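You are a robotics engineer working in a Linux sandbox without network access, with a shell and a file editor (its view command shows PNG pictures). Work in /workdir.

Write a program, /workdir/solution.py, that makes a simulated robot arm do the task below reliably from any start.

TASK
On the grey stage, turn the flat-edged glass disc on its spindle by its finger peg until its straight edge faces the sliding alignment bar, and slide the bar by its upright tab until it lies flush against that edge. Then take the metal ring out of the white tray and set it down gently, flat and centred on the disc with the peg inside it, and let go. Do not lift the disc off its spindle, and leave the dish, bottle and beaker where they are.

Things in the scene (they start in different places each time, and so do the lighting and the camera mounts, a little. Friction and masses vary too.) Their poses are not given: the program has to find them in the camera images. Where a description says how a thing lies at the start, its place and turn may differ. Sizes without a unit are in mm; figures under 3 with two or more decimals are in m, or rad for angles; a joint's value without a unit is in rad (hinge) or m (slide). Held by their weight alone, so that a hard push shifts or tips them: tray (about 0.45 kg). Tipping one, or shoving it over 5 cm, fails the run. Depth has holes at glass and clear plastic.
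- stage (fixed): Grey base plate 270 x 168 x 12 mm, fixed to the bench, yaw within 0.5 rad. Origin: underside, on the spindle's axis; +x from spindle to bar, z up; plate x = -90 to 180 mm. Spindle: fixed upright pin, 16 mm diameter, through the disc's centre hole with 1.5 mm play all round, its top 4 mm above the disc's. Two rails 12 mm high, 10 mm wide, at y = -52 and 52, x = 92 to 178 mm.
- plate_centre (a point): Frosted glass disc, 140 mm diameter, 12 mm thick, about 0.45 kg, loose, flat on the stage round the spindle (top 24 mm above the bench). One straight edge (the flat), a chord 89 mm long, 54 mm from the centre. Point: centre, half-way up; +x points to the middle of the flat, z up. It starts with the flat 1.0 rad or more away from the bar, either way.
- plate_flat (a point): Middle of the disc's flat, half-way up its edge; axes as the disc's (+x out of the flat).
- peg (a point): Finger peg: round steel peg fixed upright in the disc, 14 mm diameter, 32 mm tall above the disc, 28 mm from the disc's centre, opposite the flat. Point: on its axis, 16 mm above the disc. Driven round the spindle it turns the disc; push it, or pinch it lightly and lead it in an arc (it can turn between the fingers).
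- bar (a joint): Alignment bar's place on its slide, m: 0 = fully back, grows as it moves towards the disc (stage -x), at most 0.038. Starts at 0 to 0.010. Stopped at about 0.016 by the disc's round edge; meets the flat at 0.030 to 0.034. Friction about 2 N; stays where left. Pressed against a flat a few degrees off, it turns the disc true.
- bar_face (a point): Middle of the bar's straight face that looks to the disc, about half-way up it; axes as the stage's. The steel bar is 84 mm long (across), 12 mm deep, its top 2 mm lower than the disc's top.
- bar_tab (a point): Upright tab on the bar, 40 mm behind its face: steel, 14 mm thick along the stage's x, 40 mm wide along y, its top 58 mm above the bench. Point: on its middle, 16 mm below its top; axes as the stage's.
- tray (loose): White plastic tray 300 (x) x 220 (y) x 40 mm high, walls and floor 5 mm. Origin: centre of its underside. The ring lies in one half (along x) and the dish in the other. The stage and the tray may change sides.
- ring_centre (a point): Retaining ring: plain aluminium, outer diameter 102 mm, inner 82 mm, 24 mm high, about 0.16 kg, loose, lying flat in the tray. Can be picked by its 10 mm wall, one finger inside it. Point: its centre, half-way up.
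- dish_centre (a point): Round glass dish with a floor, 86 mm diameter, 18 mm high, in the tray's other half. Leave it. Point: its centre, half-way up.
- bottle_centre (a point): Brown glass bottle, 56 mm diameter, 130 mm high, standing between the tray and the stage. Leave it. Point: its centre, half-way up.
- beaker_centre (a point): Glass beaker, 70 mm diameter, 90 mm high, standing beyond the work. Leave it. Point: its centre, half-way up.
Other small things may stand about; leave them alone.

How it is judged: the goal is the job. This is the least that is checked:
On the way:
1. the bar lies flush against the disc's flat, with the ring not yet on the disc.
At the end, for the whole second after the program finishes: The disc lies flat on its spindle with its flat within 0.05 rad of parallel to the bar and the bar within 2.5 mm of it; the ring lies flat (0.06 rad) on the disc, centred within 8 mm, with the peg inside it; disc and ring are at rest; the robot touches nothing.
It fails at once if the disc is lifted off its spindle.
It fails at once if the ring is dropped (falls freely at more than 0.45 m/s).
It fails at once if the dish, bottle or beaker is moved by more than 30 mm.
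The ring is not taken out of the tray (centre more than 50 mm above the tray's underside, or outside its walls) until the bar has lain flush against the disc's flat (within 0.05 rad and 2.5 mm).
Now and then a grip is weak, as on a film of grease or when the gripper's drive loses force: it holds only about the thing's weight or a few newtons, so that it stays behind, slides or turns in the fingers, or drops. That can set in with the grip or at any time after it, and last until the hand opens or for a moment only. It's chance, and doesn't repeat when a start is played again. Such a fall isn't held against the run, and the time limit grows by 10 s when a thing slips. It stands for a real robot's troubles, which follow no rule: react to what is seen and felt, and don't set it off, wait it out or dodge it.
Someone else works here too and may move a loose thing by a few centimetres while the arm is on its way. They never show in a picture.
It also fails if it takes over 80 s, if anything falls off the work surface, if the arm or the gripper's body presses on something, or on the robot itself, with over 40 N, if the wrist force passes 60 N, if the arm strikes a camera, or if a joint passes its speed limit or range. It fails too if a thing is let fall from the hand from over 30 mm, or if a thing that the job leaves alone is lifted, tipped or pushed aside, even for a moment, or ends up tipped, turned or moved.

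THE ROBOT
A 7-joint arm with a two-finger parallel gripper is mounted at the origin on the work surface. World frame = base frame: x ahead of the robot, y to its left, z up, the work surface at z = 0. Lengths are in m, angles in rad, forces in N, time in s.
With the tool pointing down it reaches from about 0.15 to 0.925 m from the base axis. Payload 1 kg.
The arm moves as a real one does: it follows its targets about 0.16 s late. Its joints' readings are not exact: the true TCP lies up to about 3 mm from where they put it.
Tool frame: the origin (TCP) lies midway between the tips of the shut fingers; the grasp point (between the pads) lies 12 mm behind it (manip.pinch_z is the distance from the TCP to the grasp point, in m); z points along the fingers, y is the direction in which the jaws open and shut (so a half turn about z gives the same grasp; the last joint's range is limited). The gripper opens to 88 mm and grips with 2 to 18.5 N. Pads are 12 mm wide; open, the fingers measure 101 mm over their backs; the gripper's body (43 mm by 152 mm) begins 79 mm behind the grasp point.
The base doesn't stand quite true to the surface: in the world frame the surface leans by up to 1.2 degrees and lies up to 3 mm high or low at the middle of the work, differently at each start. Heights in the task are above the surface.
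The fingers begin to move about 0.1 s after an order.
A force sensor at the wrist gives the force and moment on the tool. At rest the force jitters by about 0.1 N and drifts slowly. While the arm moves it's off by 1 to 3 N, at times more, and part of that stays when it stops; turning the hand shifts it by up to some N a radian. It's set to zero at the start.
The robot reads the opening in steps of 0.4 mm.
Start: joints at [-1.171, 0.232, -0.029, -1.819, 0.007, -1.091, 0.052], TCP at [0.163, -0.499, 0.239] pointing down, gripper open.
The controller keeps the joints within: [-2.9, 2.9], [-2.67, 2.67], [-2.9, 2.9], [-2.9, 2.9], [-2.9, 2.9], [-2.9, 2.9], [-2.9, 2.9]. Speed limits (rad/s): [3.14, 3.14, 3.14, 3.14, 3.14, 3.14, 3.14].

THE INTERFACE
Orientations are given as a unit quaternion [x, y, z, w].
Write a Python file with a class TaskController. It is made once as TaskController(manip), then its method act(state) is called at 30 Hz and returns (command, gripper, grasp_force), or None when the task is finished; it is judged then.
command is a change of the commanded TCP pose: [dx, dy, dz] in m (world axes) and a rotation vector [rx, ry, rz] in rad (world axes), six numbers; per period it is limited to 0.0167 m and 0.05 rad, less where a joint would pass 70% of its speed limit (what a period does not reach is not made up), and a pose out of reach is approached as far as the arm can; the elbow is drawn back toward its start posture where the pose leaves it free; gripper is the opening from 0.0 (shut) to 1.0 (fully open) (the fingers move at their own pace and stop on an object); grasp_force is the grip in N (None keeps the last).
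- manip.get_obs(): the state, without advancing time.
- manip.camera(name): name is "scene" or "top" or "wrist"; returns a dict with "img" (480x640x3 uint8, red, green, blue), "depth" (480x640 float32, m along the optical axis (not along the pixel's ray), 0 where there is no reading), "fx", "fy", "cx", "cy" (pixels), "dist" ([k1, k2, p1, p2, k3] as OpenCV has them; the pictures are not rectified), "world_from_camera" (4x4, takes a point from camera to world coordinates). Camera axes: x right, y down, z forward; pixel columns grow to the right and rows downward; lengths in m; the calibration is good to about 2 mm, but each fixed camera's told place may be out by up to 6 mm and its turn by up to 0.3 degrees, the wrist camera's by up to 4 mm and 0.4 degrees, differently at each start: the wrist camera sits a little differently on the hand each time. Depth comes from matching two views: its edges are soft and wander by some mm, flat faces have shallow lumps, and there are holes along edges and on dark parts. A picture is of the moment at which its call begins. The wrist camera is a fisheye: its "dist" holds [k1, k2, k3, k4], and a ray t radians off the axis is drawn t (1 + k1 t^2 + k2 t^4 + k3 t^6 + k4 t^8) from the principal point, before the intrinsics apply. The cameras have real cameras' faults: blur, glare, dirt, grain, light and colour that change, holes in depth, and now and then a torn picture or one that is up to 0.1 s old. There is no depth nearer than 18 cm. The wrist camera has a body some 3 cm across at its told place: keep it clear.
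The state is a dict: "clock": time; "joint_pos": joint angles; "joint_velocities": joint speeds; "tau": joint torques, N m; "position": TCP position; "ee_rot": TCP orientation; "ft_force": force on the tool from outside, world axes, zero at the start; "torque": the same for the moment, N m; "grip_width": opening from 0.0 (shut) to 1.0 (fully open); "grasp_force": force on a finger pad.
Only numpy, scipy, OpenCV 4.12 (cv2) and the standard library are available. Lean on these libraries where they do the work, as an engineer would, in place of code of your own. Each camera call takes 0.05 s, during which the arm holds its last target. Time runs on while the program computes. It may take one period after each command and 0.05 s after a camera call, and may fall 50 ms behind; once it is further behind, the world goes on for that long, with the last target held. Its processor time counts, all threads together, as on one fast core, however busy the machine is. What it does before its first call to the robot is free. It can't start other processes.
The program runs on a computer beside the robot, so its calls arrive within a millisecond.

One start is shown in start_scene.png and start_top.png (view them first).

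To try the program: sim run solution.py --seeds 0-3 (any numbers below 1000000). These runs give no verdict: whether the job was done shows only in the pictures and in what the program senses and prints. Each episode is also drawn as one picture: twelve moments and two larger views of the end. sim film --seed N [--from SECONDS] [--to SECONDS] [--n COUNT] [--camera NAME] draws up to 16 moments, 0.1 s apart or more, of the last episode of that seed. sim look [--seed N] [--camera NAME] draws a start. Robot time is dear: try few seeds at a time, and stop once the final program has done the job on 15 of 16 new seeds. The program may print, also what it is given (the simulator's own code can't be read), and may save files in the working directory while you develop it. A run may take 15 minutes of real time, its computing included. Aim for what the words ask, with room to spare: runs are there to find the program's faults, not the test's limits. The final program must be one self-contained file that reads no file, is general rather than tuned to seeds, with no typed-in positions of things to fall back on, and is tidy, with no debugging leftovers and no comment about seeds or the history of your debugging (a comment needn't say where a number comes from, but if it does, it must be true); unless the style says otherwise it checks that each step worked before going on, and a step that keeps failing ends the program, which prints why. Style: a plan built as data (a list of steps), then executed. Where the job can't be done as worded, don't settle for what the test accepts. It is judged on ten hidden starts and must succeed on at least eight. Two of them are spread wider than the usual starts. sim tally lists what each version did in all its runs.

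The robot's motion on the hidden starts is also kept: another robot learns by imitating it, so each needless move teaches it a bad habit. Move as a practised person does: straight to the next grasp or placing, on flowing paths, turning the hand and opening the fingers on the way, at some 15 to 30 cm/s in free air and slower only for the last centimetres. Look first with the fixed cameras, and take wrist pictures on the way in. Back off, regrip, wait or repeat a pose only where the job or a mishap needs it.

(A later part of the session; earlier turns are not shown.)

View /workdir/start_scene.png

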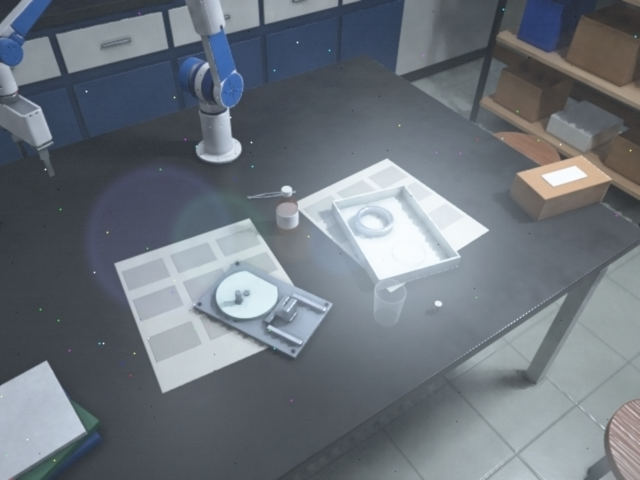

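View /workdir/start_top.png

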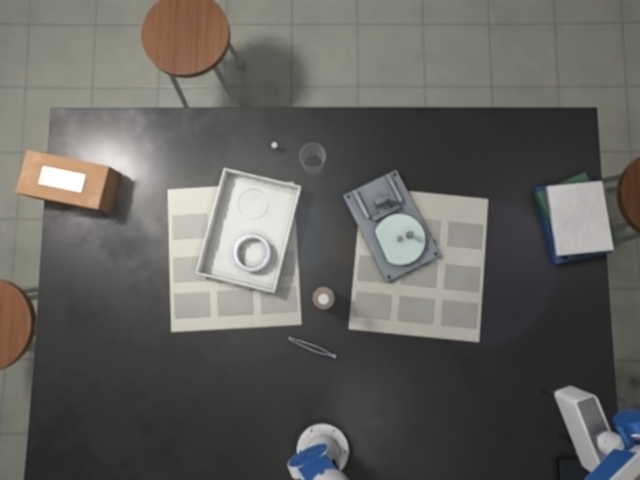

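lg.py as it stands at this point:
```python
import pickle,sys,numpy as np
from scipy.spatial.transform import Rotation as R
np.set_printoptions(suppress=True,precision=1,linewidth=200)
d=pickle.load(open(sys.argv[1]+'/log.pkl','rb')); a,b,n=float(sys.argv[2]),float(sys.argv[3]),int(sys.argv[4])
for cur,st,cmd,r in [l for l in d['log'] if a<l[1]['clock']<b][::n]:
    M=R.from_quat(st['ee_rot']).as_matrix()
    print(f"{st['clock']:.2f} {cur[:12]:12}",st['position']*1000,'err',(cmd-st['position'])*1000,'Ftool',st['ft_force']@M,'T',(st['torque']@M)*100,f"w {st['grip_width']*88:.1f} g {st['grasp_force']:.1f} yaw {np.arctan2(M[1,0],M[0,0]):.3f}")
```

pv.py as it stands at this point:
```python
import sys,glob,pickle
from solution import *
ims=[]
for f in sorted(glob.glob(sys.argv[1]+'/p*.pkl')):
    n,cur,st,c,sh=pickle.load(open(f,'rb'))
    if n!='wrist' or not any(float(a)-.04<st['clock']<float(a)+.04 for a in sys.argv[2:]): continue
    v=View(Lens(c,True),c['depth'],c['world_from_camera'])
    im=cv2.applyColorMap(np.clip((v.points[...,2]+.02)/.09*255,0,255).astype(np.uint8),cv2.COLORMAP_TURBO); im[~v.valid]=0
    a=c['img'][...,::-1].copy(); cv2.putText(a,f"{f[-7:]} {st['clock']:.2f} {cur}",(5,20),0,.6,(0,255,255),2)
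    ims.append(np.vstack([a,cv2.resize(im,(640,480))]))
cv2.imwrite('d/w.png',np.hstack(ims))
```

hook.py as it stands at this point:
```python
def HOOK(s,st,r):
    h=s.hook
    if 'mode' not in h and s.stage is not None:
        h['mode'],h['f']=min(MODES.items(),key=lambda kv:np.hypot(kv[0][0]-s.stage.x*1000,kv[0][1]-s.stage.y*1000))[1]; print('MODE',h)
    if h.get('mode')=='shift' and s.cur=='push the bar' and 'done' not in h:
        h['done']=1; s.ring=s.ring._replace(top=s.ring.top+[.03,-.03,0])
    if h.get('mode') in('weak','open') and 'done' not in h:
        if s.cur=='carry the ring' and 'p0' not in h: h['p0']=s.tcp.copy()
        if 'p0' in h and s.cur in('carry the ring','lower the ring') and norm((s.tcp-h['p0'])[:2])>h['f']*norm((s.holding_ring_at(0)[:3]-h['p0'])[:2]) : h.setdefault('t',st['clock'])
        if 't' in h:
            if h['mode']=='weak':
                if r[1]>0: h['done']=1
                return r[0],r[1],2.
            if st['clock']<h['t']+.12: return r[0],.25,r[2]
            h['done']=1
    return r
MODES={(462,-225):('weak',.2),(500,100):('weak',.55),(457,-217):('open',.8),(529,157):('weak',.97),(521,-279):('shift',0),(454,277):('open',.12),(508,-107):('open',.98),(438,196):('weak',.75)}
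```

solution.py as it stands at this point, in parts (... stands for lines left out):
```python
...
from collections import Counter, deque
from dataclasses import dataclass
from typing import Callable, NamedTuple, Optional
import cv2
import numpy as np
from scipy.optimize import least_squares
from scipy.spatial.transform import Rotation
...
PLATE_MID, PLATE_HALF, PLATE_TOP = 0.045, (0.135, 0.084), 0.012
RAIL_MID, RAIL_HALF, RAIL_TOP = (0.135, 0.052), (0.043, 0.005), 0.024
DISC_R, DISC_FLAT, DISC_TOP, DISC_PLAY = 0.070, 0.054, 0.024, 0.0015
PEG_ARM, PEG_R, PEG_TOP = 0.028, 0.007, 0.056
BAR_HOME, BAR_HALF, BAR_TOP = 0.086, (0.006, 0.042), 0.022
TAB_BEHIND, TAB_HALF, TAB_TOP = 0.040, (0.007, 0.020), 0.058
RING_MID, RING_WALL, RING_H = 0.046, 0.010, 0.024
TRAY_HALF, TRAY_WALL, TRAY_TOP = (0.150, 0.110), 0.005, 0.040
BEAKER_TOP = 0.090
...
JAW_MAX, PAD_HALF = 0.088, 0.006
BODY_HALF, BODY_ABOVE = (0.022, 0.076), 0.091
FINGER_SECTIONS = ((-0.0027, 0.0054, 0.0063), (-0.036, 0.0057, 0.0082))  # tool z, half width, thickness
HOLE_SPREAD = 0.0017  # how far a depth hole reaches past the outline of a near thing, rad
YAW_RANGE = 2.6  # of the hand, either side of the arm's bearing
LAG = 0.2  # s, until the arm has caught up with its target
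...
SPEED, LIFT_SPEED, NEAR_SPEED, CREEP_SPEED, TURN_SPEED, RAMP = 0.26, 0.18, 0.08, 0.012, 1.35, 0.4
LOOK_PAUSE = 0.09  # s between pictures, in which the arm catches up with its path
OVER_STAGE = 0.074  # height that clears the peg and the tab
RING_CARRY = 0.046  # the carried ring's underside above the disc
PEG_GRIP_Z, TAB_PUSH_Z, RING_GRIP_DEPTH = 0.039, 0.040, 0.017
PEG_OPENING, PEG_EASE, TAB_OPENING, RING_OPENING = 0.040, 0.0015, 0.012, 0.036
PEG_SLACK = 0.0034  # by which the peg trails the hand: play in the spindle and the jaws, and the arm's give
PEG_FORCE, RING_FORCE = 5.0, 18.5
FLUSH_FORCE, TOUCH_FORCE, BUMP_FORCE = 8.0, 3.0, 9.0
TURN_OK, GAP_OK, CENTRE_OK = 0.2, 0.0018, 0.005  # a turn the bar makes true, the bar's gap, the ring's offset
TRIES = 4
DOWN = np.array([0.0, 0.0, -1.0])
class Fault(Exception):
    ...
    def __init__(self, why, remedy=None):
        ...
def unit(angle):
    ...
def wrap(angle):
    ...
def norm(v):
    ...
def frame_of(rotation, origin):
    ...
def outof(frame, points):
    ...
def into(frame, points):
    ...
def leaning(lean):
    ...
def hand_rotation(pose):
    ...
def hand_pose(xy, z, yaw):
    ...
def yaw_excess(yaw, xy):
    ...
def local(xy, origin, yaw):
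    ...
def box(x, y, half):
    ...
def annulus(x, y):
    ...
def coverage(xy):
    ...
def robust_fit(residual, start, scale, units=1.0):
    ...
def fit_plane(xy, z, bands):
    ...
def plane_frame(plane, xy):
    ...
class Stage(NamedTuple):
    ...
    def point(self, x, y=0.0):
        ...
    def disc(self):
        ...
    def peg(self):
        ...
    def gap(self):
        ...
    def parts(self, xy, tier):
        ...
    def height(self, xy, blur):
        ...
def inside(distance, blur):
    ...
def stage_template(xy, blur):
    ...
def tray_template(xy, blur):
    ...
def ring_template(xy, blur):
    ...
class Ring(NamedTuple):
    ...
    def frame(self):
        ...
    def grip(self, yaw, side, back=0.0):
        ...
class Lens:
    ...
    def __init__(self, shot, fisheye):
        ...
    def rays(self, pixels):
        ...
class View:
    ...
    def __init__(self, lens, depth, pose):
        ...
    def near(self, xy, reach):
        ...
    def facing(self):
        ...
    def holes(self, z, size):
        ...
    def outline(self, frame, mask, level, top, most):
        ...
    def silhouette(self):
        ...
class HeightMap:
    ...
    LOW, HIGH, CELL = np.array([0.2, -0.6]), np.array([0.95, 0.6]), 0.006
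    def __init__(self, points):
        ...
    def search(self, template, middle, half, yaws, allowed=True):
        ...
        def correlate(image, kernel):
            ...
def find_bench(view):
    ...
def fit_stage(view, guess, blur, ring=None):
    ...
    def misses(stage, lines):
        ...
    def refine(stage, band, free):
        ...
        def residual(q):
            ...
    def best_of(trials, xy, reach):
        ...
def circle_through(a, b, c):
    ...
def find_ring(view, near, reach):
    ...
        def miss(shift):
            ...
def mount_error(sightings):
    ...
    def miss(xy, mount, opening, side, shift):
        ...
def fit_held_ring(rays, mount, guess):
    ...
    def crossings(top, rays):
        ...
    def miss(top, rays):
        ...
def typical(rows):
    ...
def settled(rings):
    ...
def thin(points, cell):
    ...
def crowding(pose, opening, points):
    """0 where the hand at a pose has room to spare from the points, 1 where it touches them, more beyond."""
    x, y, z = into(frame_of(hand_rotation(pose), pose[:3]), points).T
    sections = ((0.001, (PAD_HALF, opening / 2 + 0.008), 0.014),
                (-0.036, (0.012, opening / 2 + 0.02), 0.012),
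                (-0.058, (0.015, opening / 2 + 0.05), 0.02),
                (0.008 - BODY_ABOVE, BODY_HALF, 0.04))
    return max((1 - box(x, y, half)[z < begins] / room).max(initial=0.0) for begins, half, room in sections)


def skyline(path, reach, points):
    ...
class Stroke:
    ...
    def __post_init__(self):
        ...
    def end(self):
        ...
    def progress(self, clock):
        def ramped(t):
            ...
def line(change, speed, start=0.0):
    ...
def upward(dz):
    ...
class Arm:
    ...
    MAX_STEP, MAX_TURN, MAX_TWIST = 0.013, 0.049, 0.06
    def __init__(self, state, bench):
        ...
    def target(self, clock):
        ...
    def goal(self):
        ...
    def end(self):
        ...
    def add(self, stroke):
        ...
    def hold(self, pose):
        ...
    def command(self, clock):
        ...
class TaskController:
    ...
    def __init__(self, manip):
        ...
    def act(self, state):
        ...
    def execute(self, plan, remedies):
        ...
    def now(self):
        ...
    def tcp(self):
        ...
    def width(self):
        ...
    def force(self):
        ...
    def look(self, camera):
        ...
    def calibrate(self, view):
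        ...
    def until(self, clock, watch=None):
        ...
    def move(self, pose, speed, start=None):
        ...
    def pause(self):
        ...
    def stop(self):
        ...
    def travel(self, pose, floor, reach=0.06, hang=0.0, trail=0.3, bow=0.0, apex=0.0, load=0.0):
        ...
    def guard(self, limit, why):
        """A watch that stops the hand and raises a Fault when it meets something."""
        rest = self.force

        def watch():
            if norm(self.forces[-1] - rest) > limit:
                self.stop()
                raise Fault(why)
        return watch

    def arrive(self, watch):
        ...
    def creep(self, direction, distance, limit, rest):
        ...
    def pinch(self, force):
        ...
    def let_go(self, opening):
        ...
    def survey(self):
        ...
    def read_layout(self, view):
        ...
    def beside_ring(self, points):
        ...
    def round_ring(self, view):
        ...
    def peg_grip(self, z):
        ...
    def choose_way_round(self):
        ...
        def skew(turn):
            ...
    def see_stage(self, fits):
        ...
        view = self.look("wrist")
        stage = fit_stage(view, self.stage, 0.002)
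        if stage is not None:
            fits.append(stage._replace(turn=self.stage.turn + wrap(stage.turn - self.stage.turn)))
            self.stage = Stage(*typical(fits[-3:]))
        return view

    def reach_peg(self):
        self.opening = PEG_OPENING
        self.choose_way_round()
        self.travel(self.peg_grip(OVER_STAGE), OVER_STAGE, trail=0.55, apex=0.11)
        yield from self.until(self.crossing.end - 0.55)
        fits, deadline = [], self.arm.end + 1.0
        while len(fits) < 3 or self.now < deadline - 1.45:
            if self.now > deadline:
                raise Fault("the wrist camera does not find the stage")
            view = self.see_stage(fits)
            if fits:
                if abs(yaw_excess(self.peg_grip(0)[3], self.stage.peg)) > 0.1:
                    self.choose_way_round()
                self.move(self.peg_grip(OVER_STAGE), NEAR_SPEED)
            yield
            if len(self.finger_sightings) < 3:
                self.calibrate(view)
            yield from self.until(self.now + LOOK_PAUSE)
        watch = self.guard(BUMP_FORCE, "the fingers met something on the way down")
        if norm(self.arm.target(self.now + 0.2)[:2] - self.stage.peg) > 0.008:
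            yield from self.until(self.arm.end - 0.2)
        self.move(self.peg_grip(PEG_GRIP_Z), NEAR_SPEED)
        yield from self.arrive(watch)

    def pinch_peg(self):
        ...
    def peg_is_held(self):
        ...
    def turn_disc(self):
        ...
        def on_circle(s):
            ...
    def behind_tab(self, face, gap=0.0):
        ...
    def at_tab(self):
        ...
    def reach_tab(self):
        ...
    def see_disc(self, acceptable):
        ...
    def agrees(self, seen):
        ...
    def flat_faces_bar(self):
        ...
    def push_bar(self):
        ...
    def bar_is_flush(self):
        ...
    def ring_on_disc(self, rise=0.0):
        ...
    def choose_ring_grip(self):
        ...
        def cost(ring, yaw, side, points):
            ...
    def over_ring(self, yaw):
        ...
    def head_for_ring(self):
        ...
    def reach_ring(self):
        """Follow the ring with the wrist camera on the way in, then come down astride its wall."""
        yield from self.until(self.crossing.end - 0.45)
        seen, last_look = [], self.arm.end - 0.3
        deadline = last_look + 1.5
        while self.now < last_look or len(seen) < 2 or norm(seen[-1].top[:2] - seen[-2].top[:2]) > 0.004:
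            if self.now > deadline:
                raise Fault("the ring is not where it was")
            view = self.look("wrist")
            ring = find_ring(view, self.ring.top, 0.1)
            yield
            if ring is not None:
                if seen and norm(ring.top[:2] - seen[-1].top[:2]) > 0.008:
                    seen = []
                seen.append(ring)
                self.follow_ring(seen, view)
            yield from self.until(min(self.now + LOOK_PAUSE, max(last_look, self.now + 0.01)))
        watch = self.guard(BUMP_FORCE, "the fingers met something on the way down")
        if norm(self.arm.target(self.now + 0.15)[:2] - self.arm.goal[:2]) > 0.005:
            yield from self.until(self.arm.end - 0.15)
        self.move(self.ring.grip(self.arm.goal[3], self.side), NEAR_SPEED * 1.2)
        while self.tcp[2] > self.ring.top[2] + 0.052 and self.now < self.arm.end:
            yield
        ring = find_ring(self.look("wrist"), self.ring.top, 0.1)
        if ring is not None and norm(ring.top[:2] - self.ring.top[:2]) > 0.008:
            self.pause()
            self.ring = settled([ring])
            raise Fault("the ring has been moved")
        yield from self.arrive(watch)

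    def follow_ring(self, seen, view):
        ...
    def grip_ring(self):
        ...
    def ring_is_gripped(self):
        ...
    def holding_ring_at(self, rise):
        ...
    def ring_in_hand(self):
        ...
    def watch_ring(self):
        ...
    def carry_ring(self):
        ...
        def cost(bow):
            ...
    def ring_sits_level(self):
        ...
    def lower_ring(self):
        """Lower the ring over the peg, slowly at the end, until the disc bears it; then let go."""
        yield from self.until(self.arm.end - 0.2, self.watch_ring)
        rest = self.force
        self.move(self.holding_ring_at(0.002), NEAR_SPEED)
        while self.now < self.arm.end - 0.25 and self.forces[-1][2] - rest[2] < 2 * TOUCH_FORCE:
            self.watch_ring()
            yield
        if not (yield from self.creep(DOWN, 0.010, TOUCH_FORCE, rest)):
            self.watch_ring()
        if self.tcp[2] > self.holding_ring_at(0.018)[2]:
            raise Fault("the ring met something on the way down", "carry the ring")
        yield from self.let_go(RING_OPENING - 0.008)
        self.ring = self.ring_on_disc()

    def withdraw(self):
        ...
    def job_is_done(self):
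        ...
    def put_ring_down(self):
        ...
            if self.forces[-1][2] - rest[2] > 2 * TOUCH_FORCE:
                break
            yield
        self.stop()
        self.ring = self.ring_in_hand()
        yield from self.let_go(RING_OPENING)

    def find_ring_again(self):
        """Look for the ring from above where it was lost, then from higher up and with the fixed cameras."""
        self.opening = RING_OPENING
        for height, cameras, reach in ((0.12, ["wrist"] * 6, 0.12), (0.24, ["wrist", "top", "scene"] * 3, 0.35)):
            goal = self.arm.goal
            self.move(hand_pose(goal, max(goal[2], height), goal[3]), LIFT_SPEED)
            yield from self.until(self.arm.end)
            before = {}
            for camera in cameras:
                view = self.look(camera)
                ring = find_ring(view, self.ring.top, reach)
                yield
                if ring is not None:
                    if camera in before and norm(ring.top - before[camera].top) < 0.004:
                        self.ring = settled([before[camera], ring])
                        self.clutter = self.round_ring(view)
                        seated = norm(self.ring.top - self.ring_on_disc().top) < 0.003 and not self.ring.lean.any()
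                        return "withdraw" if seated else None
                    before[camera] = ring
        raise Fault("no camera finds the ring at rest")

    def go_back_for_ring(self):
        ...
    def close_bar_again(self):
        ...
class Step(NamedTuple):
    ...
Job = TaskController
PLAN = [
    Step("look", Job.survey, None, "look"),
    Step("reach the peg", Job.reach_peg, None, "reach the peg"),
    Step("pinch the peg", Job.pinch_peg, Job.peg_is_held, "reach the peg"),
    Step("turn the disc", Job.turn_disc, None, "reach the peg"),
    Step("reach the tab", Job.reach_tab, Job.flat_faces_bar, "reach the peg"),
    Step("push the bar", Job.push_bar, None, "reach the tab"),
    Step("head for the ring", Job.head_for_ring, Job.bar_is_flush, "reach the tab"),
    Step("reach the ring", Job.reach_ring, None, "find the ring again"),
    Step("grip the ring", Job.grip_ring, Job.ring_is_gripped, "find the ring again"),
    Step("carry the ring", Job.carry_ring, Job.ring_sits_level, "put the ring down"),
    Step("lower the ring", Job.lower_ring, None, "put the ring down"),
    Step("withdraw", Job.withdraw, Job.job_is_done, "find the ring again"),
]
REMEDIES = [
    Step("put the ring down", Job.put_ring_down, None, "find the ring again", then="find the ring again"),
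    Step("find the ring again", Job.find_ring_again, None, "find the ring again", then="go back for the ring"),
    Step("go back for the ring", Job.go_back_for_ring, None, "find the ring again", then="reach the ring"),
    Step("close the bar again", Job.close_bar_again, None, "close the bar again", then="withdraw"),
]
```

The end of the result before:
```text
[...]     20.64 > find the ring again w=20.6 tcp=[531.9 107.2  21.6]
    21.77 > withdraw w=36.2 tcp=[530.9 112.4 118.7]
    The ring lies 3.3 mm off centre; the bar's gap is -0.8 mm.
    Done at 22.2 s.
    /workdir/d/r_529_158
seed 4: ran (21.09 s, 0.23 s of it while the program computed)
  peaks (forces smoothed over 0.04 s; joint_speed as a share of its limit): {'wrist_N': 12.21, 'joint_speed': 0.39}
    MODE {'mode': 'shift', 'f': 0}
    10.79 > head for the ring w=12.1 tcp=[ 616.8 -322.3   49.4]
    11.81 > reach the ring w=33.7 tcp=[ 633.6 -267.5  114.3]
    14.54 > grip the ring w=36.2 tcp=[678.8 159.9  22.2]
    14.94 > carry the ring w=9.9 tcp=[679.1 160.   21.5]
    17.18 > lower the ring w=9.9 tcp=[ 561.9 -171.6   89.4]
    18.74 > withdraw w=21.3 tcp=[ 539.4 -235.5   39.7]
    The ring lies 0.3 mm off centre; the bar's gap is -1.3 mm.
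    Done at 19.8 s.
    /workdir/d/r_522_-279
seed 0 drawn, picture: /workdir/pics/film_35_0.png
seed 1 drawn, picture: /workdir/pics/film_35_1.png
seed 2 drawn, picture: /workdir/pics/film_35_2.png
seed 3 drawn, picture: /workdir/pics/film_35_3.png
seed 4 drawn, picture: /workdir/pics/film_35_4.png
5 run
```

```bash
cd /workdir; python3 lg.py d/r_500_101 15.8 18.7 3; python3 lg.py d/r_529_158 18.3 21 4; python3 lg.py d/r_461_-225 14.2 15.2 2; python3 pv.py d/r_500_101 19.3 19.2 21.3; sim film --seed 1 --from 15.6 --to 23 --n 16 --camera wrist; sim film --seed 2 --from 17.3 --to 23 --n 12 --camera wrist
```

```text
15.82 carry the ri [528.4  14.4  82.1] err [-22.8  47.7   0.1] Ftool [ 1.5 -2.4  2.8] T [ 7.9  0.5 -5.4] w 9.9 g 17.8 yaw 0.704
15.97 carry the ri [513.7  45.6  82.6] err [-23.1  47.8   0. ] Ftool [ 1.1 -1.2  0.1] T [-1.1  0.3 -5.1] w 12.1 g 2.1 yaw 0.704
16.12 put the ring [496.8  80.2  83. ] err [-17.5  37.5   0.6] Ftool [ 0.4 -1.7  2.1] T [-3.  -3.3 -3.5] w 14.5 g 1.8 yaw 0.704
16.22 put the ring [487.2 101.   83.8] err [-7.9 16.7 -0.1] Ftool [ 1.  -3.4  1.7] T [ 4.4  4.4 -4.9] w 12.4 g 1.8 yaw 0.705
16.32 put the ring [481.5 113.2  84.3] err [-2.2  4.5 -0.7] Ftool [ 2.8 -2.9  0.6] T [ 6.1  3.2 -3.7] w 12.4 g 1.9 yaw 0.708
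16.42 put the ring [480.  116.9  84.3] err [-0.7  0.8 -0.8] Ftool [ 1.9 -2.5  1. ] T [ 2.8  0.2 -6.3] w 12.4 g 1.9 yaw 0.707
16.52 put the ring [479.7 117.7  84.2] err [-0.4 -0.1 -2. ] Ftool [ 1.8 -2.4  1. ] T [ 1.3 -0.2 -5.9] w 12.4 g 1.9 yaw 0.706
16.62 put the ring [479.8 117.4  84.1] err [-0.6  0.3 -4.7] Ftool [ 2.1 -2.5  0.6] T [ 4.6 -0.6 -4.3] w 12.4 g 1.9 yaw 0.704
16.72 put the ring [479.9 117.2  82.8] err [-0.8  0.5 -7.2] Ftool [ 1.9 -2.7  0.4] T [ 4.   1.3 -3.4] w 12.4 g 1.8 yaw 0.703
16.82 put the ring [479.7 117.1  79.7] err [-0.7  0.6 -8. ] Ftool [ 2.  -2.9  0.9] T [ 5.   1.8 -4.2] w 12.1 g 1.8 yaw 0.703
16.92 put the ring [479.4 117.1  75.6] err [-0.4  0.6 -8. ] Ftool [ 2.2 -2.1  0.3] T [ 2.9  1.8 -5.8] w 11.7 g 1.8 yaw 0.703
17.02 put the ring [479.2 117.1  71.5] err [-0.3  0.6 -7.8] Ftool [ 2.1 -2.4  0.4] T [ 3.5  2.  -4.2] w 11.3 g 1.8 yaw 0.703
17.12 put the ring [478.9 117.2  67.4] err [-0.1  0.5 -7.7] Ftool [ 1.8 -2.8  0.6] T [ 9.9 -4.  -3.9] w 11.0 g 1.8 yaw 0.704
17.22 put the ring [478.8 117.3  63.4] err [-0.1  0.5 -7.7] Ftool [ 1.9 -3.   0.9] T [ 7.3 -4.7 -5.2] w 10.6 g 1.9 yaw 0.704
17.32 put the ring [478.7 117.3  59.4] err [-0.1  0.5 -7.7] Ftool [ 1.5 -2.5  0.8] T [11.6 -4.7 -2.2] w 10.6 g 1.9 yaw 0.704
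17.42 put the ring [478.5 117.3  55.3] err [ 0.1  0.5 -7.7] Ftool [ 1.  -3.1  0.5] T [14.2 -9.  -1.8] w 10.6 g 2.0 yaw 0.704
17.52 put the ring [478.5 117.3  51.3] err [ 0.   0.5 -7.7] Ftool [ 1.8 -2.9  0.5] T [12.  -6.6 -2.8] w 10.6 g 2.0 yaw 0.704
17.62 put the ring [478.6 117.3  47.4] err [-0.2  0.5 -7.7] Ftool [ 1.4 -3.4  0.5] T [11.4 -5.2 -2.6] w 10.6 g 2.0 yaw 0.704
17.72 put the ring [478.7 117.3  43.5] err [-0.3  0.5 -7.8] Ftool [ 2.1 -3.6 -2.2] T [14.7 -6.5 -3.4] w 10.6 g 2.0 yaw 0.704
17.82 put the ring [479.2 117.6  40.2] err [-0.9  0.2 -8.5] Ftool [ 1.2 -3.9 -3.8] T [ 27.3 -15.4  -4. ] w 11.0 g 2.1 yaw 0.704
17.92 put the ring [479.5 117.8  36.3] err [-1.2  0.1 -8.6] Ftool [ 2.  -3.5 -4.1] T [22.2 -7.7 -3.6] w 11.0 g 2.0 yaw 0.704
18.02 put the ring [479.3 117.8  32.1] err [-1.2  0.1 -8.4] Ftool [ 1.8 -3.6 -4.2] T [21.2 -2.9 -1.4] w 11.3 g 2.0 yaw 0.704
18.12 put the ring [479.  117.6  27.9] err [-1.   0.3 -8.2] Ftool [ 2.1 -2.9 -4.4] T [16.6 -0.3 -5.3] w 11.0 g 2.0 yaw 0.704
18.22 put the ring [478.9 117.5  25.5] err [-0.   0.   0.1] Ftool [ -3.2  -7.8 -30.9] T [112.2 -96.2  -4.4] w 11.0 g 15.3 yaw 0.704
18.32 put the ring [479.3 117.2  25.6] err [-0.4  0.3 -0. ] Ftool [ -0.7  -1.7 -15.8] T [ -5.8 -65.7 -10.9] w 12.4 g 8.0 yaw 0.705
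18.42 find the rin [478.8 118.   25.7] err [ 0.1 -0.5 -0.1] Ftool [  1.5 -14.6 -16.1] T [216.4  -2.1  -5.5] w 27.7 g 11.9 yaw 0.702
18.52 find the rin [476.3 120.8  25.8] err [ 2.6 -3.3  1.9] Ftool [ -1.2 -14.9 -17.8] T [194.  -56.6  -0.6] w 34.7 g 10.2 yaw 0.707
18.62 find the rin [475.9 121.2  25.9] err [ 3.2 -3.7  9.6] Ftool [  0.8 -11.6  -8.8] T [151.  -24.   -3.8] w 35.8 g 6.6 yaw 0.709
18.31 lower the ri [529.5  71.   82. ] err [-0.7 37.2 -1.2] Ftool [-0.2 -1.5  0.1] T [-7.5 -1.5  0.3] w 8.9 g 17.9 yaw 0.071
18.44 lower the ri [528.7  98.4  82. ] err [ 0.2 13.3 -4.8] Ftool [-0.9 -1.8  0.9] T [ 0.7 -1.   0.2] w 8.9 g 17.9 yaw 0.074
18.57 put the ring [528.4 109.   79.2] err [ 0.6  2.8 -6.4] Ftool [-0.5 -0.9  1.5] T [ 3.7 -1.9  2. ] w 13.5 g 2.1 yaw 0.074
18.71 put the ring [528.8 111.2  74.9] err [ 0.2  0.5 -2.1] Ftool [-0.9 -0.3  1.6] T [-0.8 -2.7 -1.1] w 13.1 g 1.7 yaw 0.074
18.84 put the ring [529.  111.9  73.3] err [-0.  -0.1 -0.6] Ftool [-0.9 -0.1  0.9] T [-2.9 -1.1 -0.3] w 12.8 g 1.7 yaw 0.074
18.98 put the ring [529.1 111.7  73. ] err [-0.1  0.1 -1.7] Ftool [-0.8 -0.   0.8] T [-2.3 -2.3  0.5] w 12.8 g 1.7 yaw 0.072
19.11 put the ring [529.4 111.7  72.1] err [-0.3  0.1 -4.7] Ftool [-0.8  0.   0.8] T [-1.4 -2.   0.8] w 12.4 g 1.7 yaw 0.072
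19.24 put the ring [529.8 111.9  69.2] err [-0.6 -0.1 -7.1] Ftool [-0.6  0.3  0.4] T [-1.6 -1.6  0.2] w 12.1 g 1.8 yaw 0.073
19.38 put the ring [529.4 111.9  64.2] err [-0.1 -0.1 -7.4] Ftool [-0.9  0.5  0.7] T [-3.7 -1.3  0.9] w 11.3 g 1.8 yaw 0.073
19.51 put the ring [529.3 111.8  58.8] err [ 0.1 -0.  -7.4] Ftool [-0.2  0.7  1.3] T [-2.6 -1.7 -1.1] w 10.6 g 1.8 yaw 0.073
19.64 put the ring [529.3 111.8  53.5] err [ 0.2  0.  -7.4] Ftool [-0.4  0.   0.5] T [-1.2 -0.6  0.7] w 10.3 g 1.9 yaw 0.073
19.77 put the ring [529.4 111.8  48.1] err [ 0.2  0.  -7.4] Ftool [-0.5  1.   0.3] T [-3.1 -3.2 -0.3] w 9.6 g 1.9 yaw 0.073
19.91 put the ring [529.5 111.8  42.8] err [ 0.2  0.  -7.4] Ftool [-1.  -0.   0.6] T [-2.  -2.4  0.7] w 9.2 g 1.9 yaw 0.073
20.04 put the ring [529.6 111.8  37.5] err [ 0.2  0.  -7.4] Ftool [-1.1  0.1  0.7] T [-0.7 -0.7 -1. ] w 9.2 g 2.0 yaw 0.073
20.18 put the ring [530.6 111.9  33.2] err [-0.7 -0.  -8.4] Ftool [-1.3  0.4 -3.3] T [ -0.8 -12.6  -0.2] w 9.2 g 2.0 yaw 0.073
20.31 put the ring [531.  111.9  27.8] err [-1.  -0.1 -8.4] Ftool [-1.4 -0.2 -3.5] T [ 0.5 -0.9  0.3] w 9.2 g 2.0 yaw 0.073
20.44 put the ring [530.8 111.9  22.1] err [ 0. -0.  0.] Ftool [-0.9  0.2 -7.4] T [ 3.3  5.7 -0.6] w 9.2 g 4.3 yaw 0.073
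20.57 put the ring [531.  111.3  21.9] err [-0.1  0.7  0.2] Ftool [ -3.6   4.5 -15.8] T [-73.9 -61.6  -2.8] w 11.0 g 8.1 yaw 0.073
20.71 find the rin [531.6 105.1  22.2] err [-0.8  6.8  0.1] Ftool [-0.8  7.9 -6.6] T [-130.4    1.     0.1] w 30.8 g 3.5 yaw 0.067
20.84 find the rin [531.4 105.   22.3] err [-0.7  7.   6.4] Ftool [ 0.7  6.9 -6.4] T [-114.    23.8    4.7] w 35.5 g 3.3 yaw 0.066
20.98 find the rin [528.6 108.9  24.1] err [ 1.8  3.  22.3] Ftool [-0.3 -0.5  0.9] T [ 0.2 -2.6 -1.5] w 35.8 g 0.0 yaw 0.069
14.22 carry the ri [545.3 113.6  87.4] err [-13.  -45.4  -0.8] Ftool [-1.   0.9  1.8] T [-9.7 -7.3 -0.8] w 8.9 g 18.2 yaw -0.490
14.28 carry the ri [540.9  97.6  87.4] err [-13.3 -46.   -1. ] Ftool [-1.2  1.   1.4] T [-9.4 -7.2  1. ] w 8.9 g 18.2 yaw -0.490
14.35 carry the ri [536.3  81.2  87.4] err [-13.5 -46.2  -1.1] Ftool [-1.5  0.8  1.6] T [-10.8  -5.1  -0.5] w 8.9 g 18.2 yaw -0.491
14.42 carry the ri [531.7  64.6  87.2] err [-13.6 -46.3  -1.2] Ftool [-1.1  1.1  1.9] T [-10.6  -6.7  -1.1] w 8.9 g 18.2 yaw -0.491
14.48 carry the ri [527.2  48.   87.2] err [-13.8 -46.4  -1.4] Ftool [-2.3  0.6  0.5] T [-4.3 -6.3  1.1] w 11.0 g 2.1 yaw -0.492
14.55 put the ring [522.5  31.4  87.1] err [-11.5 -38.1  -1.4] Ftool [-1.3  0.6  1.5] T [-5.9 -9.4 -3. ] w 12.4 g 1.9 yaw -0.491
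14.62 put the ring [517.8  15.1  86.9] err [ -6.8 -21.8  -1.2] Ftool [-1.5  2.2  1.1] T [-8.3 -7.3 -1.6] w 11.7 g 1.9 yaw -0.493
14.68 put the ring [514.1   2.7  86.8] err [-3.1 -9.4 -1.1] Ftool [-1.8  2.   0.7] T [-12.7  -9.1  -0.4] w 11.7 g 2.0 yaw -0.496
14.75 put the ring [512.4  -3.2  86.7] err [-1.4 -3.6 -1. ] Ftool [-1.5  1.6  1.1] T [-4.2 -5.7 -1.4] w 12.8 g 2.0 yaw -0.496
14.82 put the ring [511.8  -5.7  86.7] err [-0.9 -1.1 -1.1] Ftool [-1.8  1.3 -0.4] T [-3.9 -6.4  2.2] w 13.1 g 1.2 yaw -0.495
14.88 put the ring [511.9  -6.1  86.7] err [-0.  0.  0.] Ftool [-1.7  1.3  0.1] T [-4.8 -6.2  0.1] w 3.5 g 0.0 yaw -0.493
14.95 put the ring [511.8  -6.   86.6] err [ 0.1 -0.1  0.1] Ftool [-1.7  1.2  0.1] T [-3.7 -7.4  0.4] w 0.7 g 0.0 yaw -0.492
15.02 put the ring [511.8  -6.   86.6] err [ 0.1 -0.1  0.1] Ftool [-1.7  1.3  0. ] T [-4.1 -4.7 -1.2] w 2.5 g 0.0 yaw -0.492
15.08 find the rin [511.5  -6.1  86.6] err [0.4 0.  0.1] Ftool [-2.   1.1 -0.1] T [-5.4 -5.2 -1.3] w 12.1 g 0.0 yaw -0.492
15.15 find the rin [511.3  -6.4  86.7] err [0.6 0.3 0.4] Ftool [-2.1  1.3 -0. ] T [-6.9 -6.1 -0.7] w 23.8 g 0.0 yaw -0.493
picture: /workdir/pics/part_1_1.png
picture: /workdir/pics/part_2_2.png
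```

View /workdir/pics/part_1_1.png

View /workdir/pics/part_2_2.png

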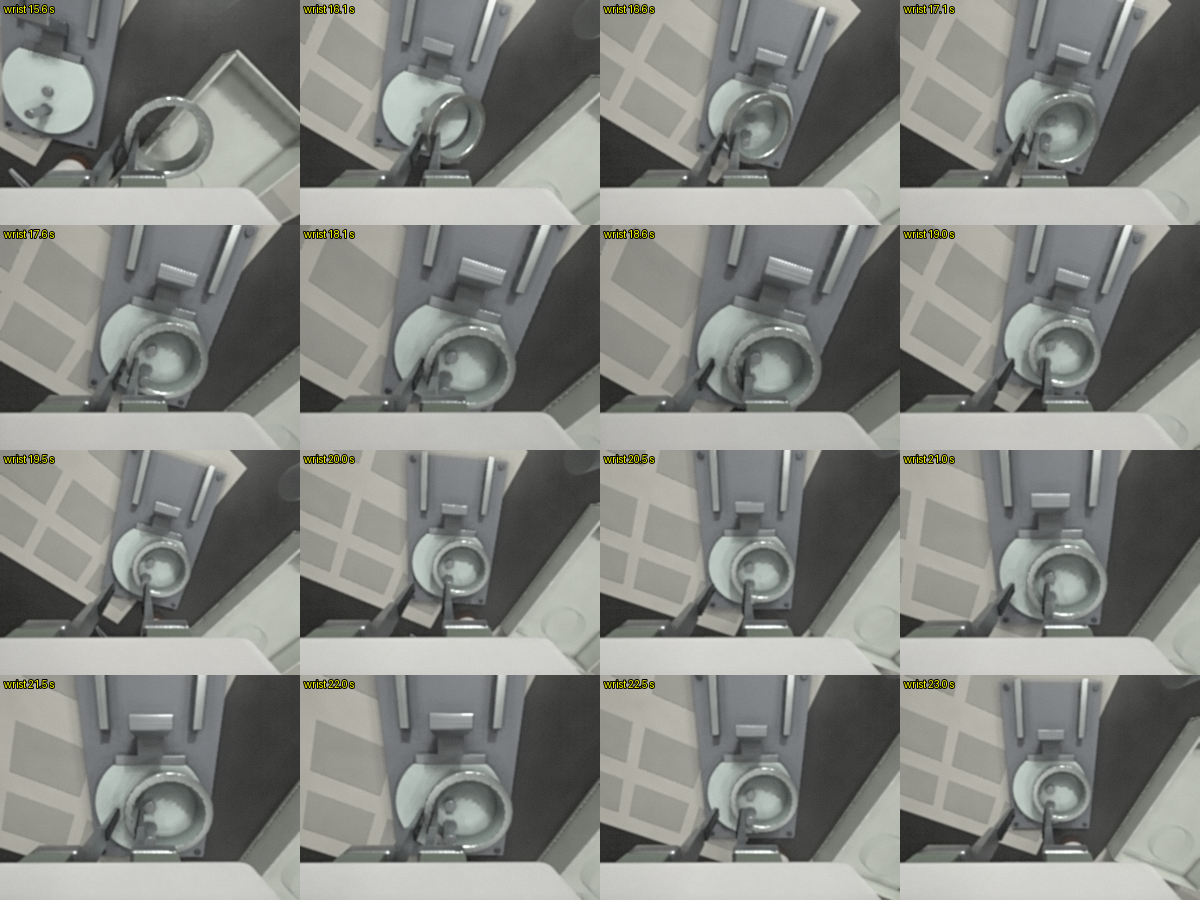

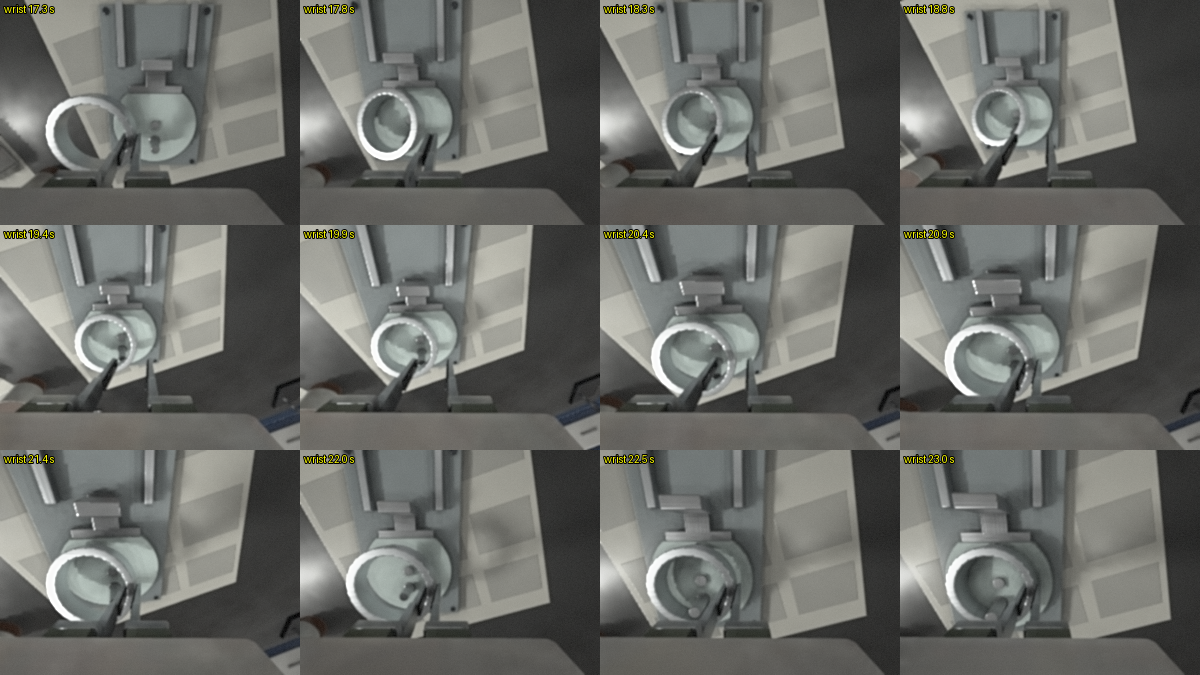

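```bash
cd /workdir; python3 lg.py d/r_500_101 21.6 22.3 3; python3 - <<'E'
s=open('/workdir/solution.py').read()
a=s.index("        rest = self.force\n        self.move(self.arm.goal + upward(self.stage.z + RING_H"); b=s.index("    def find_ring_again")
s=s[:a]+'''        rest, below = self.force, max(self.stage.height(self.tcp[None, :2], 0.02)[0], TRAY_WALL)
        lowest = self.stage.z + below + RING_H - RING_GRIP_DEPTH
        self.move(self.arm.goal + upward(min(lowest - self.arm.goal[2], 0.0)), NEAR_SPEED / 2)
        while self.now < self.arm.end + LAG and self.width > RING_WALL / 2:
            if self.forces[-1][2] - rest[2] > 1.5 * TOUCH_FORCE:
                break
            yield
        self.stop()
        self.ring = self.ring_in_hand()
        self.move(self.arm.goal + upward(0.002), NEAR_SPEED)
        yield from self.let_go(RING_OPENING)

'''+s[b:]
open('/workdir/solution.py','w').write(s)
h=open('/workdir/hook.py').read()
h=h.replace("    return r\nMODES","""    if h.get('mode')=='pegopen' and s.cur=='turn the disc' and 'done' not in h:
        h.setdefault('t',st['clock'])
        if st['clock']>h['t']+.8: return r[0],.7,r[2]
    if h.get('mode')=='pegopen' and s.cur=='reach the tab': h['done']=1
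    if h.get('mode')=='short':
        global FLUSH_FORCE
        if s.cur=='head for the ring': h['done']=1
        FLUSH_FORCE=8. if 'done' in h else -5.
    return r
MODES""").replace("(508,-107):('open',.98)","(508,-107):('open',.35),(475,-134):('pegopen',0),(431,140):('short',0)").replace("(438,196):('weak',.75)","(438,196):('weak',.1)")
open('/workdir/hook.py','w').write(h)
E
cat solution.py devtail.py hook.py | sed 's/^VERB=True/VERB=False/' > dev.py; sim run dev.py --seeds 5-9 | grep -v 'look\|printed' | cut -c1-170
```

```text
21.63 grip the rin [487.1 122.1  33.8] err [-0.2  0.5 -0.6] Ftool [ 1.2 -2.5 -1.7] T [ 4.1 -5.4 -4.9] w 8.9 g 18.5 yaw 0.442
21.73 carry the ri [487.1 122.1  33.8] err [-0.3  0.5 -0.6] Ftool [ 0.3 -2.8 -3.2] T [  7.  -19.   -5.1] w 8.9 g 18.5 yaw 0.442
21.83 carry the ri [487.1 122.1  33.8] err [-0.2  0.5  1.8] Ftool [-0.1 -3.2 -5.1] T [  9.6 -26.3  -3.9] w 8.9 g 18.5 yaw 0.442
21.93 carry the ri [487.  122.1  33.8] err [ 0.2  0.4 17. ] Ftool [ 1.8 -2.5  0.6] T [-0.8 -0.4 -1.9] w 8.9 g 18.5 yaw 0.442
22.08 carry the ri [484.6 121.5  39.4] err [ 2.8  1.  26.1] Ftool [ 1.9 -2.2  1.5] T [ 1.2  2.2 -4.3] w 8.9 g 9.4 yaw 0.442
22.23 find the rin [487.  122.4  58.7] err [ 0.2  1.4 19.7] Ftool [ 2.5 -2.1  0.1] T [ 1.4  2.4 -2.3] w 2.5 g 0.0 yaw 0.443
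seed 5: ran (26.66 s, 0.19 s of it while the program computed)
  peaks (forces smoothed over 0.04 s; joint_speed as a share of its limit): {'wrist_N': 11.84, 'joint_speed': 0.39}
    0.34 > reach the peg w=87.9 tcp=[ 162.6 -494.2  248.2]
    MODE {'mode': 'open', 'f': 0.12}
    5.08 > pinch the peg w=40.1 tcp=[477.4 263.5  45.3]
    5.47 > turn the disc w=13.8 tcp=[477.9 263.6  44.8]
    8.31 > reach the tab w=25.9 tcp=[428.  287.6  44.5]
    8.93 > push the bar w=30.1 tcp=[434.7 285.7  80. ]
    11.43 > head for the ring w=12.1 tcp=[555.3 251.5  46. ]
    12.53 > reach the ring w=35.5 tcp=[557.  176.9 115.5]
    15.39 > grip the ring w=36.2 tcp=[ 534.4 -266.6   18.2]
    15.79 > carry the ring w=9.2 tcp=[ 534.7 -266.8   17.1]
    17.0 s, carry the ring: the ring tips in the fingers
    17.06 > put the ring down w=18.8 tcp=[ 549.8 -147.   122.4]
    17.46 > find the ring again w=12.1 tcp=[ 549.3 -110.2  122.7]
    17.89 > go back for the ring w=36.2 tcp=[ 550.  -111.9  125.1]
    17.93 > reach the ring w=36.2 tcp=[ 550.1 -111.8  125.1]
    19.94 > grip the ring w=36.2 tcp=[575.8 -21.6  13. ]
    20.34 > carry the ring w=9.2 tcp=[576.3 -21.1  12.2]
    22.41 > lower the ring w=9.2 tcp=[485.4 254.5 119.2]
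    24.27 > withdraw w=20.6 tcp=[460.1 323.4  35.7]
    The ring lies 1.8 mm off centre; the bar's gap is -1.0 mm.
    Done at 25.4 s.
    /workdir/d/r_453_277
seed 6: ran (23.07 s, 0.19 s of it while the program computed)
  peaks (forces smoothed over 0.04 s; joint_speed as a share of its limit): {'wrist_N': 11.45, 'joint_speed': 0.38}
    0.34 > reach the peg w=87.9 tcp=[ 159.8 -499.1  232.8]
    MODE {'mode': 'open', 'f': 0.35}
    3.81 > pinch the peg w=40.1 tcp=[ 490.2 -128.2   45.8]
    4.21 > turn the disc w=13.8 tcp=[ 490.2 -128.3   45.1]
    5.71 > reach the tab w=25.9 tcp=[481.1 -99.7  45.3]
    6.36 > push the bar w=30.1 tcp=[ 492.6 -101.1   83.1]
    8.76 > head for the ring w=12.1 tcp=[ 612.6 -120.9   46.4]
    9.78 > reach the ring w=33.7 tcp=[611.1 -56.4 113.9]
    12.38 > grip the ring w=36.2 tcp=[562.9 308.2  20.1]
    12.78 > carry the ring w=9.6 tcp=[563.1 308.4  19.3]
    14.3 s, carry the ring: the ring tips in the fingers
    14.34 > put the ring down w=18.8 tcp=[538.9 127.   86.7]
    14.74 > find the ring again w=12.1 tcp=[533.5  89.5  86.9]
    15.44 > go back for the ring w=36.2 tcp=[534.2  91.6 119.7]
    15.47 > reach the ring w=36.2 tcp=[534.   91.6 119.9]
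    17.19 > grip the ring w=36.2 tcp=[534.8 120.   13.9]
    17.59 > carry the ring w=8.9 tcp=[535.3 119.9  13.2]
    18.93 > lower the ring w=8.9 tcp=[522.4  10.8  86.5]
    20.69 > withdraw w=20.6 tcp=[515.  -60.1  36.2]
    The ring lies 0.6 mm off centre; the bar's gap is -0.7 mm.
    Done at 21.8 s.
    /workdir/d/r_509_-107
seed 7: ran (26.96 s, 0.19 s of it while the program computed)
  peaks (forces smoothed over 0.04 s; joint_speed as a share of its limit): {'wrist_N': 10.97, 'joint_speed': 0.38}
    0.34 > reach the peg w=87.9 tcp=[ 166.2 -495.3  249.3]
    MODE {'mode': 'weak', 'f': 0.1}
    4.67 > pinch the peg w=40.1 tcp=[444.4 168.5  43.2]
    5.08 > turn the disc w=13.8 tcp=[444.8 168.6  42.6]
    7.34 > reach the tab w=25.9 tcp=[412.6 206.8  42. ]
    7.99 > push the bar w=30.1 tcp=[423.5 204.1  80.4]
    10.46 > head for the ring w=12.1 tcp=[538.9 166.9  44. ]
    11.44 > reach the ring w=31.2 tcp=[541.7 117.1 111.2]
    14.24 > grip the ring w=36.2 tcp=[ 507.6 -298.9   15.3]
    14.64 > carry the ring w=8.9 tcp=[ 507.9 -299.2   14.3]
    15.8 s, carry the ring: the ring tips in the fingers
    15.81 > put the ring down w=13.5 tcp=[ 542.3 -222.3   84.3]
    17.38 > find the ring again w=20.9 tcp=[ 551.7 -184.1   50.9]
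    18.39 > go back for the ring w=36.2 tcp=[ 552.3 -184.6  119.7]
    18.43 > reach the ring w=36.2 tcp=[ 552.3 -184.6  119.8]
    20.64 > grip the ring w=36.2 tcp=[586.5 -43.9  10.4]
    21.04 > carry the ring w=8.9 tcp=[586.8 -44.    9.7]
    22.94 > lower the ring w=8.9 tcp=[498.2 189.3  84.1]
    24.61 > withdraw w=20.6 tcp=[450.8 240.6  34.3]
    The ring lies 1.1 mm off centre; the bar's gap is -0.5 mm.
    Done at 25.7 s.
    /workdir/d/r_437_197
seed 8: ran (25.82 s, 0.19 s of it while the program computed)
  peaks (forces smoothed over 0.04 s; joint_speed as a share of its limit): {'wrist_N': 11.8, 'joint_speed': 0.41}
    0.34 > reach the peg w=87.9 tcp=[ 161.2 -498.9  230. ]
    MODE {'mode': 'pegopen', 'f': 0}
    4.31 > pinch the peg w=40.1 tcp=[ 489.6 -159.9   39.3]
    4.71 > turn the disc w=13.8 tcp=[ 489.6 -160.1   38.7]
    6.54 > reach the tab w=61.7 tcp=[ 451.1 -140.4   39.4]
    7.3 s, reach the tab: the flat is still 1.22 rad from the bar
    7.31 > reach the peg w=21.3 tcp=[ 476.5 -133.7   81.7]
    9.78 > pinch the peg w=40.1 tcp=[ 472.1 -162.2   39.1]
    10.18 > turn the disc w=13.8 tcp=[ 471.7 -162.1   38.4]
    11.81 > reach the tab w=25.9 tcp=[ 446.9 -138.7   37.7]
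    12.43 > push the bar w=30.1 tcp=[ 454.  -138.1   73.5]
    15.16 > head for the ring w=12.1 tcp=[ 575.8 -106.7   39.7]
    16.14 > reach the ring w=31.2 tcp=[559.4 -63.  109.9]
    18.68 > grip the ring w=36.2 tcp=[391.1 252.6  11.4]
    19.07 > carry the ring w=8.9 tcp=[390.9 252.4  10.5]
    21.57 > lower the ring w=8.9 tcp=[ 516.2 -104.9   79.7]
    23.48 > withdraw w=20.6 tcp=[ 488.6 -178.1   29.4]
    The ring lies 1.0 mm off centre; the bar's gap is -0.5 mm.
    Done at 24.5 s.
    /workdir/d/r_475_-134
seed 9: ran (22.53 s, 0.2 s of it while the program computed)
  peaks (forces smoothed over 0.04 s; joint_speed as a share of its limit): {'wrist_N': 13.17, 'joint_speed': 0.38}
    0.35 > reach the peg w=87.9 tcp=[ 159.9 -500.5  231.7]
    MODE {'mode': 'short', 'f': 0}
    4.52 > pinch the peg w=40.1 tcp=[422.4 113.4  46.9]
    4.92 > turn the disc w=13.8 tcp=[422.6 113.4  46.3]
    6.38 > reach the tab w=25.9 tcp=[403.7 135.9  46.5]
    7.00 > push the bar w=30.1 tcp=[410.5 139.7  81.4]
    7.90 > head for the ring w=12.1 tcp=[563.1 178.1  65.8]
    9.0 s, head for the ring: the bar stands 23.4 mm short of flush
    9.05 > reach the tab w=36.2 tcp=[552.9  68.  115.5]
    9.13 > push the bar w=36.2 tcp=[550.4  49.4 115.5]
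    11.93 > head for the ring w=12.1 tcp=[530.7 169.6  47.6]
    12.95 > reach the ring w=33.7 tcp=[533.8 111.8 113.9]
    15.45 > grip the ring w=36.2 tcp=[ 506.5 -232.6   18.2]
    15.85 > carry the ring w=8.9 tcp=[ 506.7 -232.9   17.2]
    18.28 > lower the ring w=9.2 tcp=[480.1 135.  118.3]
    20.15 > withdraw w=20.6 tcp=[427.6 185.8  36.4]
    The ring lies 1.9 mm off centre; the bar's gap is -1.0 mm.
    Done at 21.2 s.
    /workdir/d/r_430_141
seed 5 drawn, picture: /workdir/pics/film_40_5.png
seed 6 drawn, picture: /workdir/pics/film_40_6.png
seed 7 drawn, picture: /workdir/pics/film_40_7.png
seed 8 drawn, picture: /workdir/pics/film_40_8.png
seed 9 drawn, picture: /workdir/pics/film_40_9.png
5 run
```

```bash
cd /workdir; python3 - <<'E'
s=open('/workdir/solution.py').read()
def rep(a,b):
    global s
    assert s.count(a)==1,a
    s=s.replace(a,b)
rep('''        yield from self.until(self.crossing.end - 0.55)
        fits, deadline = [], self.arm.end + 1.0
        while len(fits) < 3 or self.now < deadline - 1.45:
            if self.now > deadline:''','''        yield from self.until(self.crossing.end - 0.4)
        fits, last_look = [], self.arm.end - 0.4
        while self.now < last_look or len(fits) < 3:
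            if self.now > last_look + 1.5:''')
rep('''    def reach_peg(self):
''','''    def reach_peg(self):
        """Find the peg with the wrist camera on the way in, then come down astride it."""
''')
rep('''        deadline = last_look + 1.5
''','')
rep('''            if self.now > deadline:
                raise Fault("the ring is not''','''            if self.now > last_look + 1.5:
                raise Fault("the ring is not''')
rep('''    sections = ((0.001, (PAD_HALF, opening / 2 + 0.008), 0.014),
                (-0.036, (0.012, opening / 2 + 0.02), 0.012),
                (-0.058, (0.015, opening / 2 + 0.05), 0.02),
                (0.008 - BODY_ABOVE, BODY_HALF, 0.04))
''','''    sections = (  # tool z at which it begins, half sizes, room wanted
        (0.001, (PAD_HALF, opening / 2 + 0.008), 0.014),  # pads
        (-0.036, (0.012, opening / 2 + 0.02), 0.012),  # fingers
        (-0.058, (0.015, opening / 2 + 0.05), 0.02),  # their slides
        (0.008 - BODY_ABOVE, BODY_HALF, 0.04),  # body
        (-0.13, (0.085, 0.04), 0.02))  # camera
''')
open('/workdir/solution.py','w').write(s)
E
cat > t7.py <<'E'
from solution import *
import pickle,glob,sys,collections
np.set_printoptions(suppress=True,linewidth=200,precision=1)
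rng=np.random.default_rng(1); R=collections.defaultdict(list)
def holes(d,f):
    n=cv2.GaussianBlur(rng.normal(size=d.shape),(0,0),4); d=d.copy(); d[n>np.quantile(n,1-f)]=0; return d
for dn in ['d/r_443_-314','d/r_397_-250','d/r_577_80','d/r_508_-107','d/r_438_196','d/r_431_140','d/r_398_-248']:
    P=[pickle.load(open(f,'rb')) for f in sorted(glob.glob(dn+'/p*'))]; D=pickle.load(open(dn+'/log.pkl','rb')); B=D['bench']; S=Stage(*D['stage'])
    c=TaskController(None); c.bench=B
    for i,(n,cur,st,sh,ms) in enumerate(P):
        if n not in c.lenses: c.lenses[n]=Lens(sh,n=='wrist')
        pose=sh['world_from_camera'].copy(); tool=frame_of(Rotation.from_quat(st['ee_rot']),st['position']); m=np.linalg.inv(tool)@pose
        m2=m.copy(); m2[:3,3]+=ms
        if n=='wrist': pose[:3,3]+=tool[:3,:3]@ms
        def ev(f):
            v=View(c.lenses[n],holes(sh['depth'],f) if f else sh['depth'],np.linalg.inv(B)@pose)
            if i==1:
                e=TaskController(None) if f else c
                return np.r_[e.stage.peg,e.ring.top] if e.read_layout(v) else None
            if i==2: return mount_error([(v.silhouette(),m,st['grip_width']*.088)])
            if cur=='reach the peg': s=fit_stage(v,c.stage,.002); return s and s.peg
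            if cur=='reach the tab': s=fit_stage(v,S._replace(bar=c.stage.bar,turn=0),.002); return s and np.r_[wrap(s.turn)*.028]
            if cur=='head for the ring': s=fit_stage(v,S,.002); return s and np.r_[s.gap]
            if cur=='reach the ring': r=find_ring(v,c.ring.top,.1); return r and r.top
            if cur=='carry the ring':
                o=[fit_held_ring(v.silhouette(),m2,np.array([0,s*RING_MID,-.017])) for s in(1,-1)]; return o[0] if o[0] is not None else o[1]
            if cur=='withdraw':
                r=find_ring(v,S.disc,.1); s=r and fit_stage(v,S,.002,r); return s and np.r_[r.top[:2]-s.disc,s.gap]
        if i==0: continue
        a=ev(0)
        if a is None: print('clean none',dn,cur); continue
        for f in(.15,.3):
            b=ev(f); R[(cur if i>2 else 'top' if i==1 else 'mount',f)].append(np.nan if b is None else norm(a-b)*1000)
for k,v in R.items(): v=np.array(v); print(k,len(v),'none',np.isnan(v).sum(),'err',np.sort(v[~np.isnan(v)])[-4:])
E
python3 t7.py
```

```text
clean none d/r_438_196 head for the ring
clean none d/r_438_196 head for the ring
('top', 0.15) 7 none 0 err [1.  1.  1.3 2.1]
('top', 0.3) 7 none 0 err [ 2.2  3.2  6.  10.6]
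('mount', 0.15) 7 none 0 err [0.4 0.6 1.7 2.6]
('mount', 0.3) 7 none 0 err [2.  2.4 3.3 3.4]
('reach the peg', 0.15) 28 none 0 err [0.3 0.4 0.4 0.5]
('reach the peg', 0.3) 28 none 1 err [0.6 0.6 0.8 0.9]
('reach the tab', 0.15) 7 none 0 err [0.1 0.1 0.2 0.5]
('reach the tab', 0.3) 7 none 0 err [0.1 0.1 0.2 0.3]
('head for the ring', 0.15) 7 none 0 err [0.3 0.3 0.4 0.8]
('head for the ring', 0.3) 7 none 3 err [0.1 0.1 0.3 0.9]
('reach the ring', 0.15) 28 none 0 err [0.3 0.3 0.3 0.5]
('reach the ring', 0.3) 28 none 0 err [0.2 0.2 0.2 0.2]
('carry the ring', 0.15) 14 none 0 err [ 1.1  2.2  3.4 94.4]
('carry the ring', 0.3) 14 none 0 err [ 1.9  2.  10.3 90.7]
('withdraw', 0.15) 7 none 0 err [0.3 0.5 0.5 0.8]
('withdraw', 0.3) 7 none 0 err [0.6 0.7 0.7 1.4]
```

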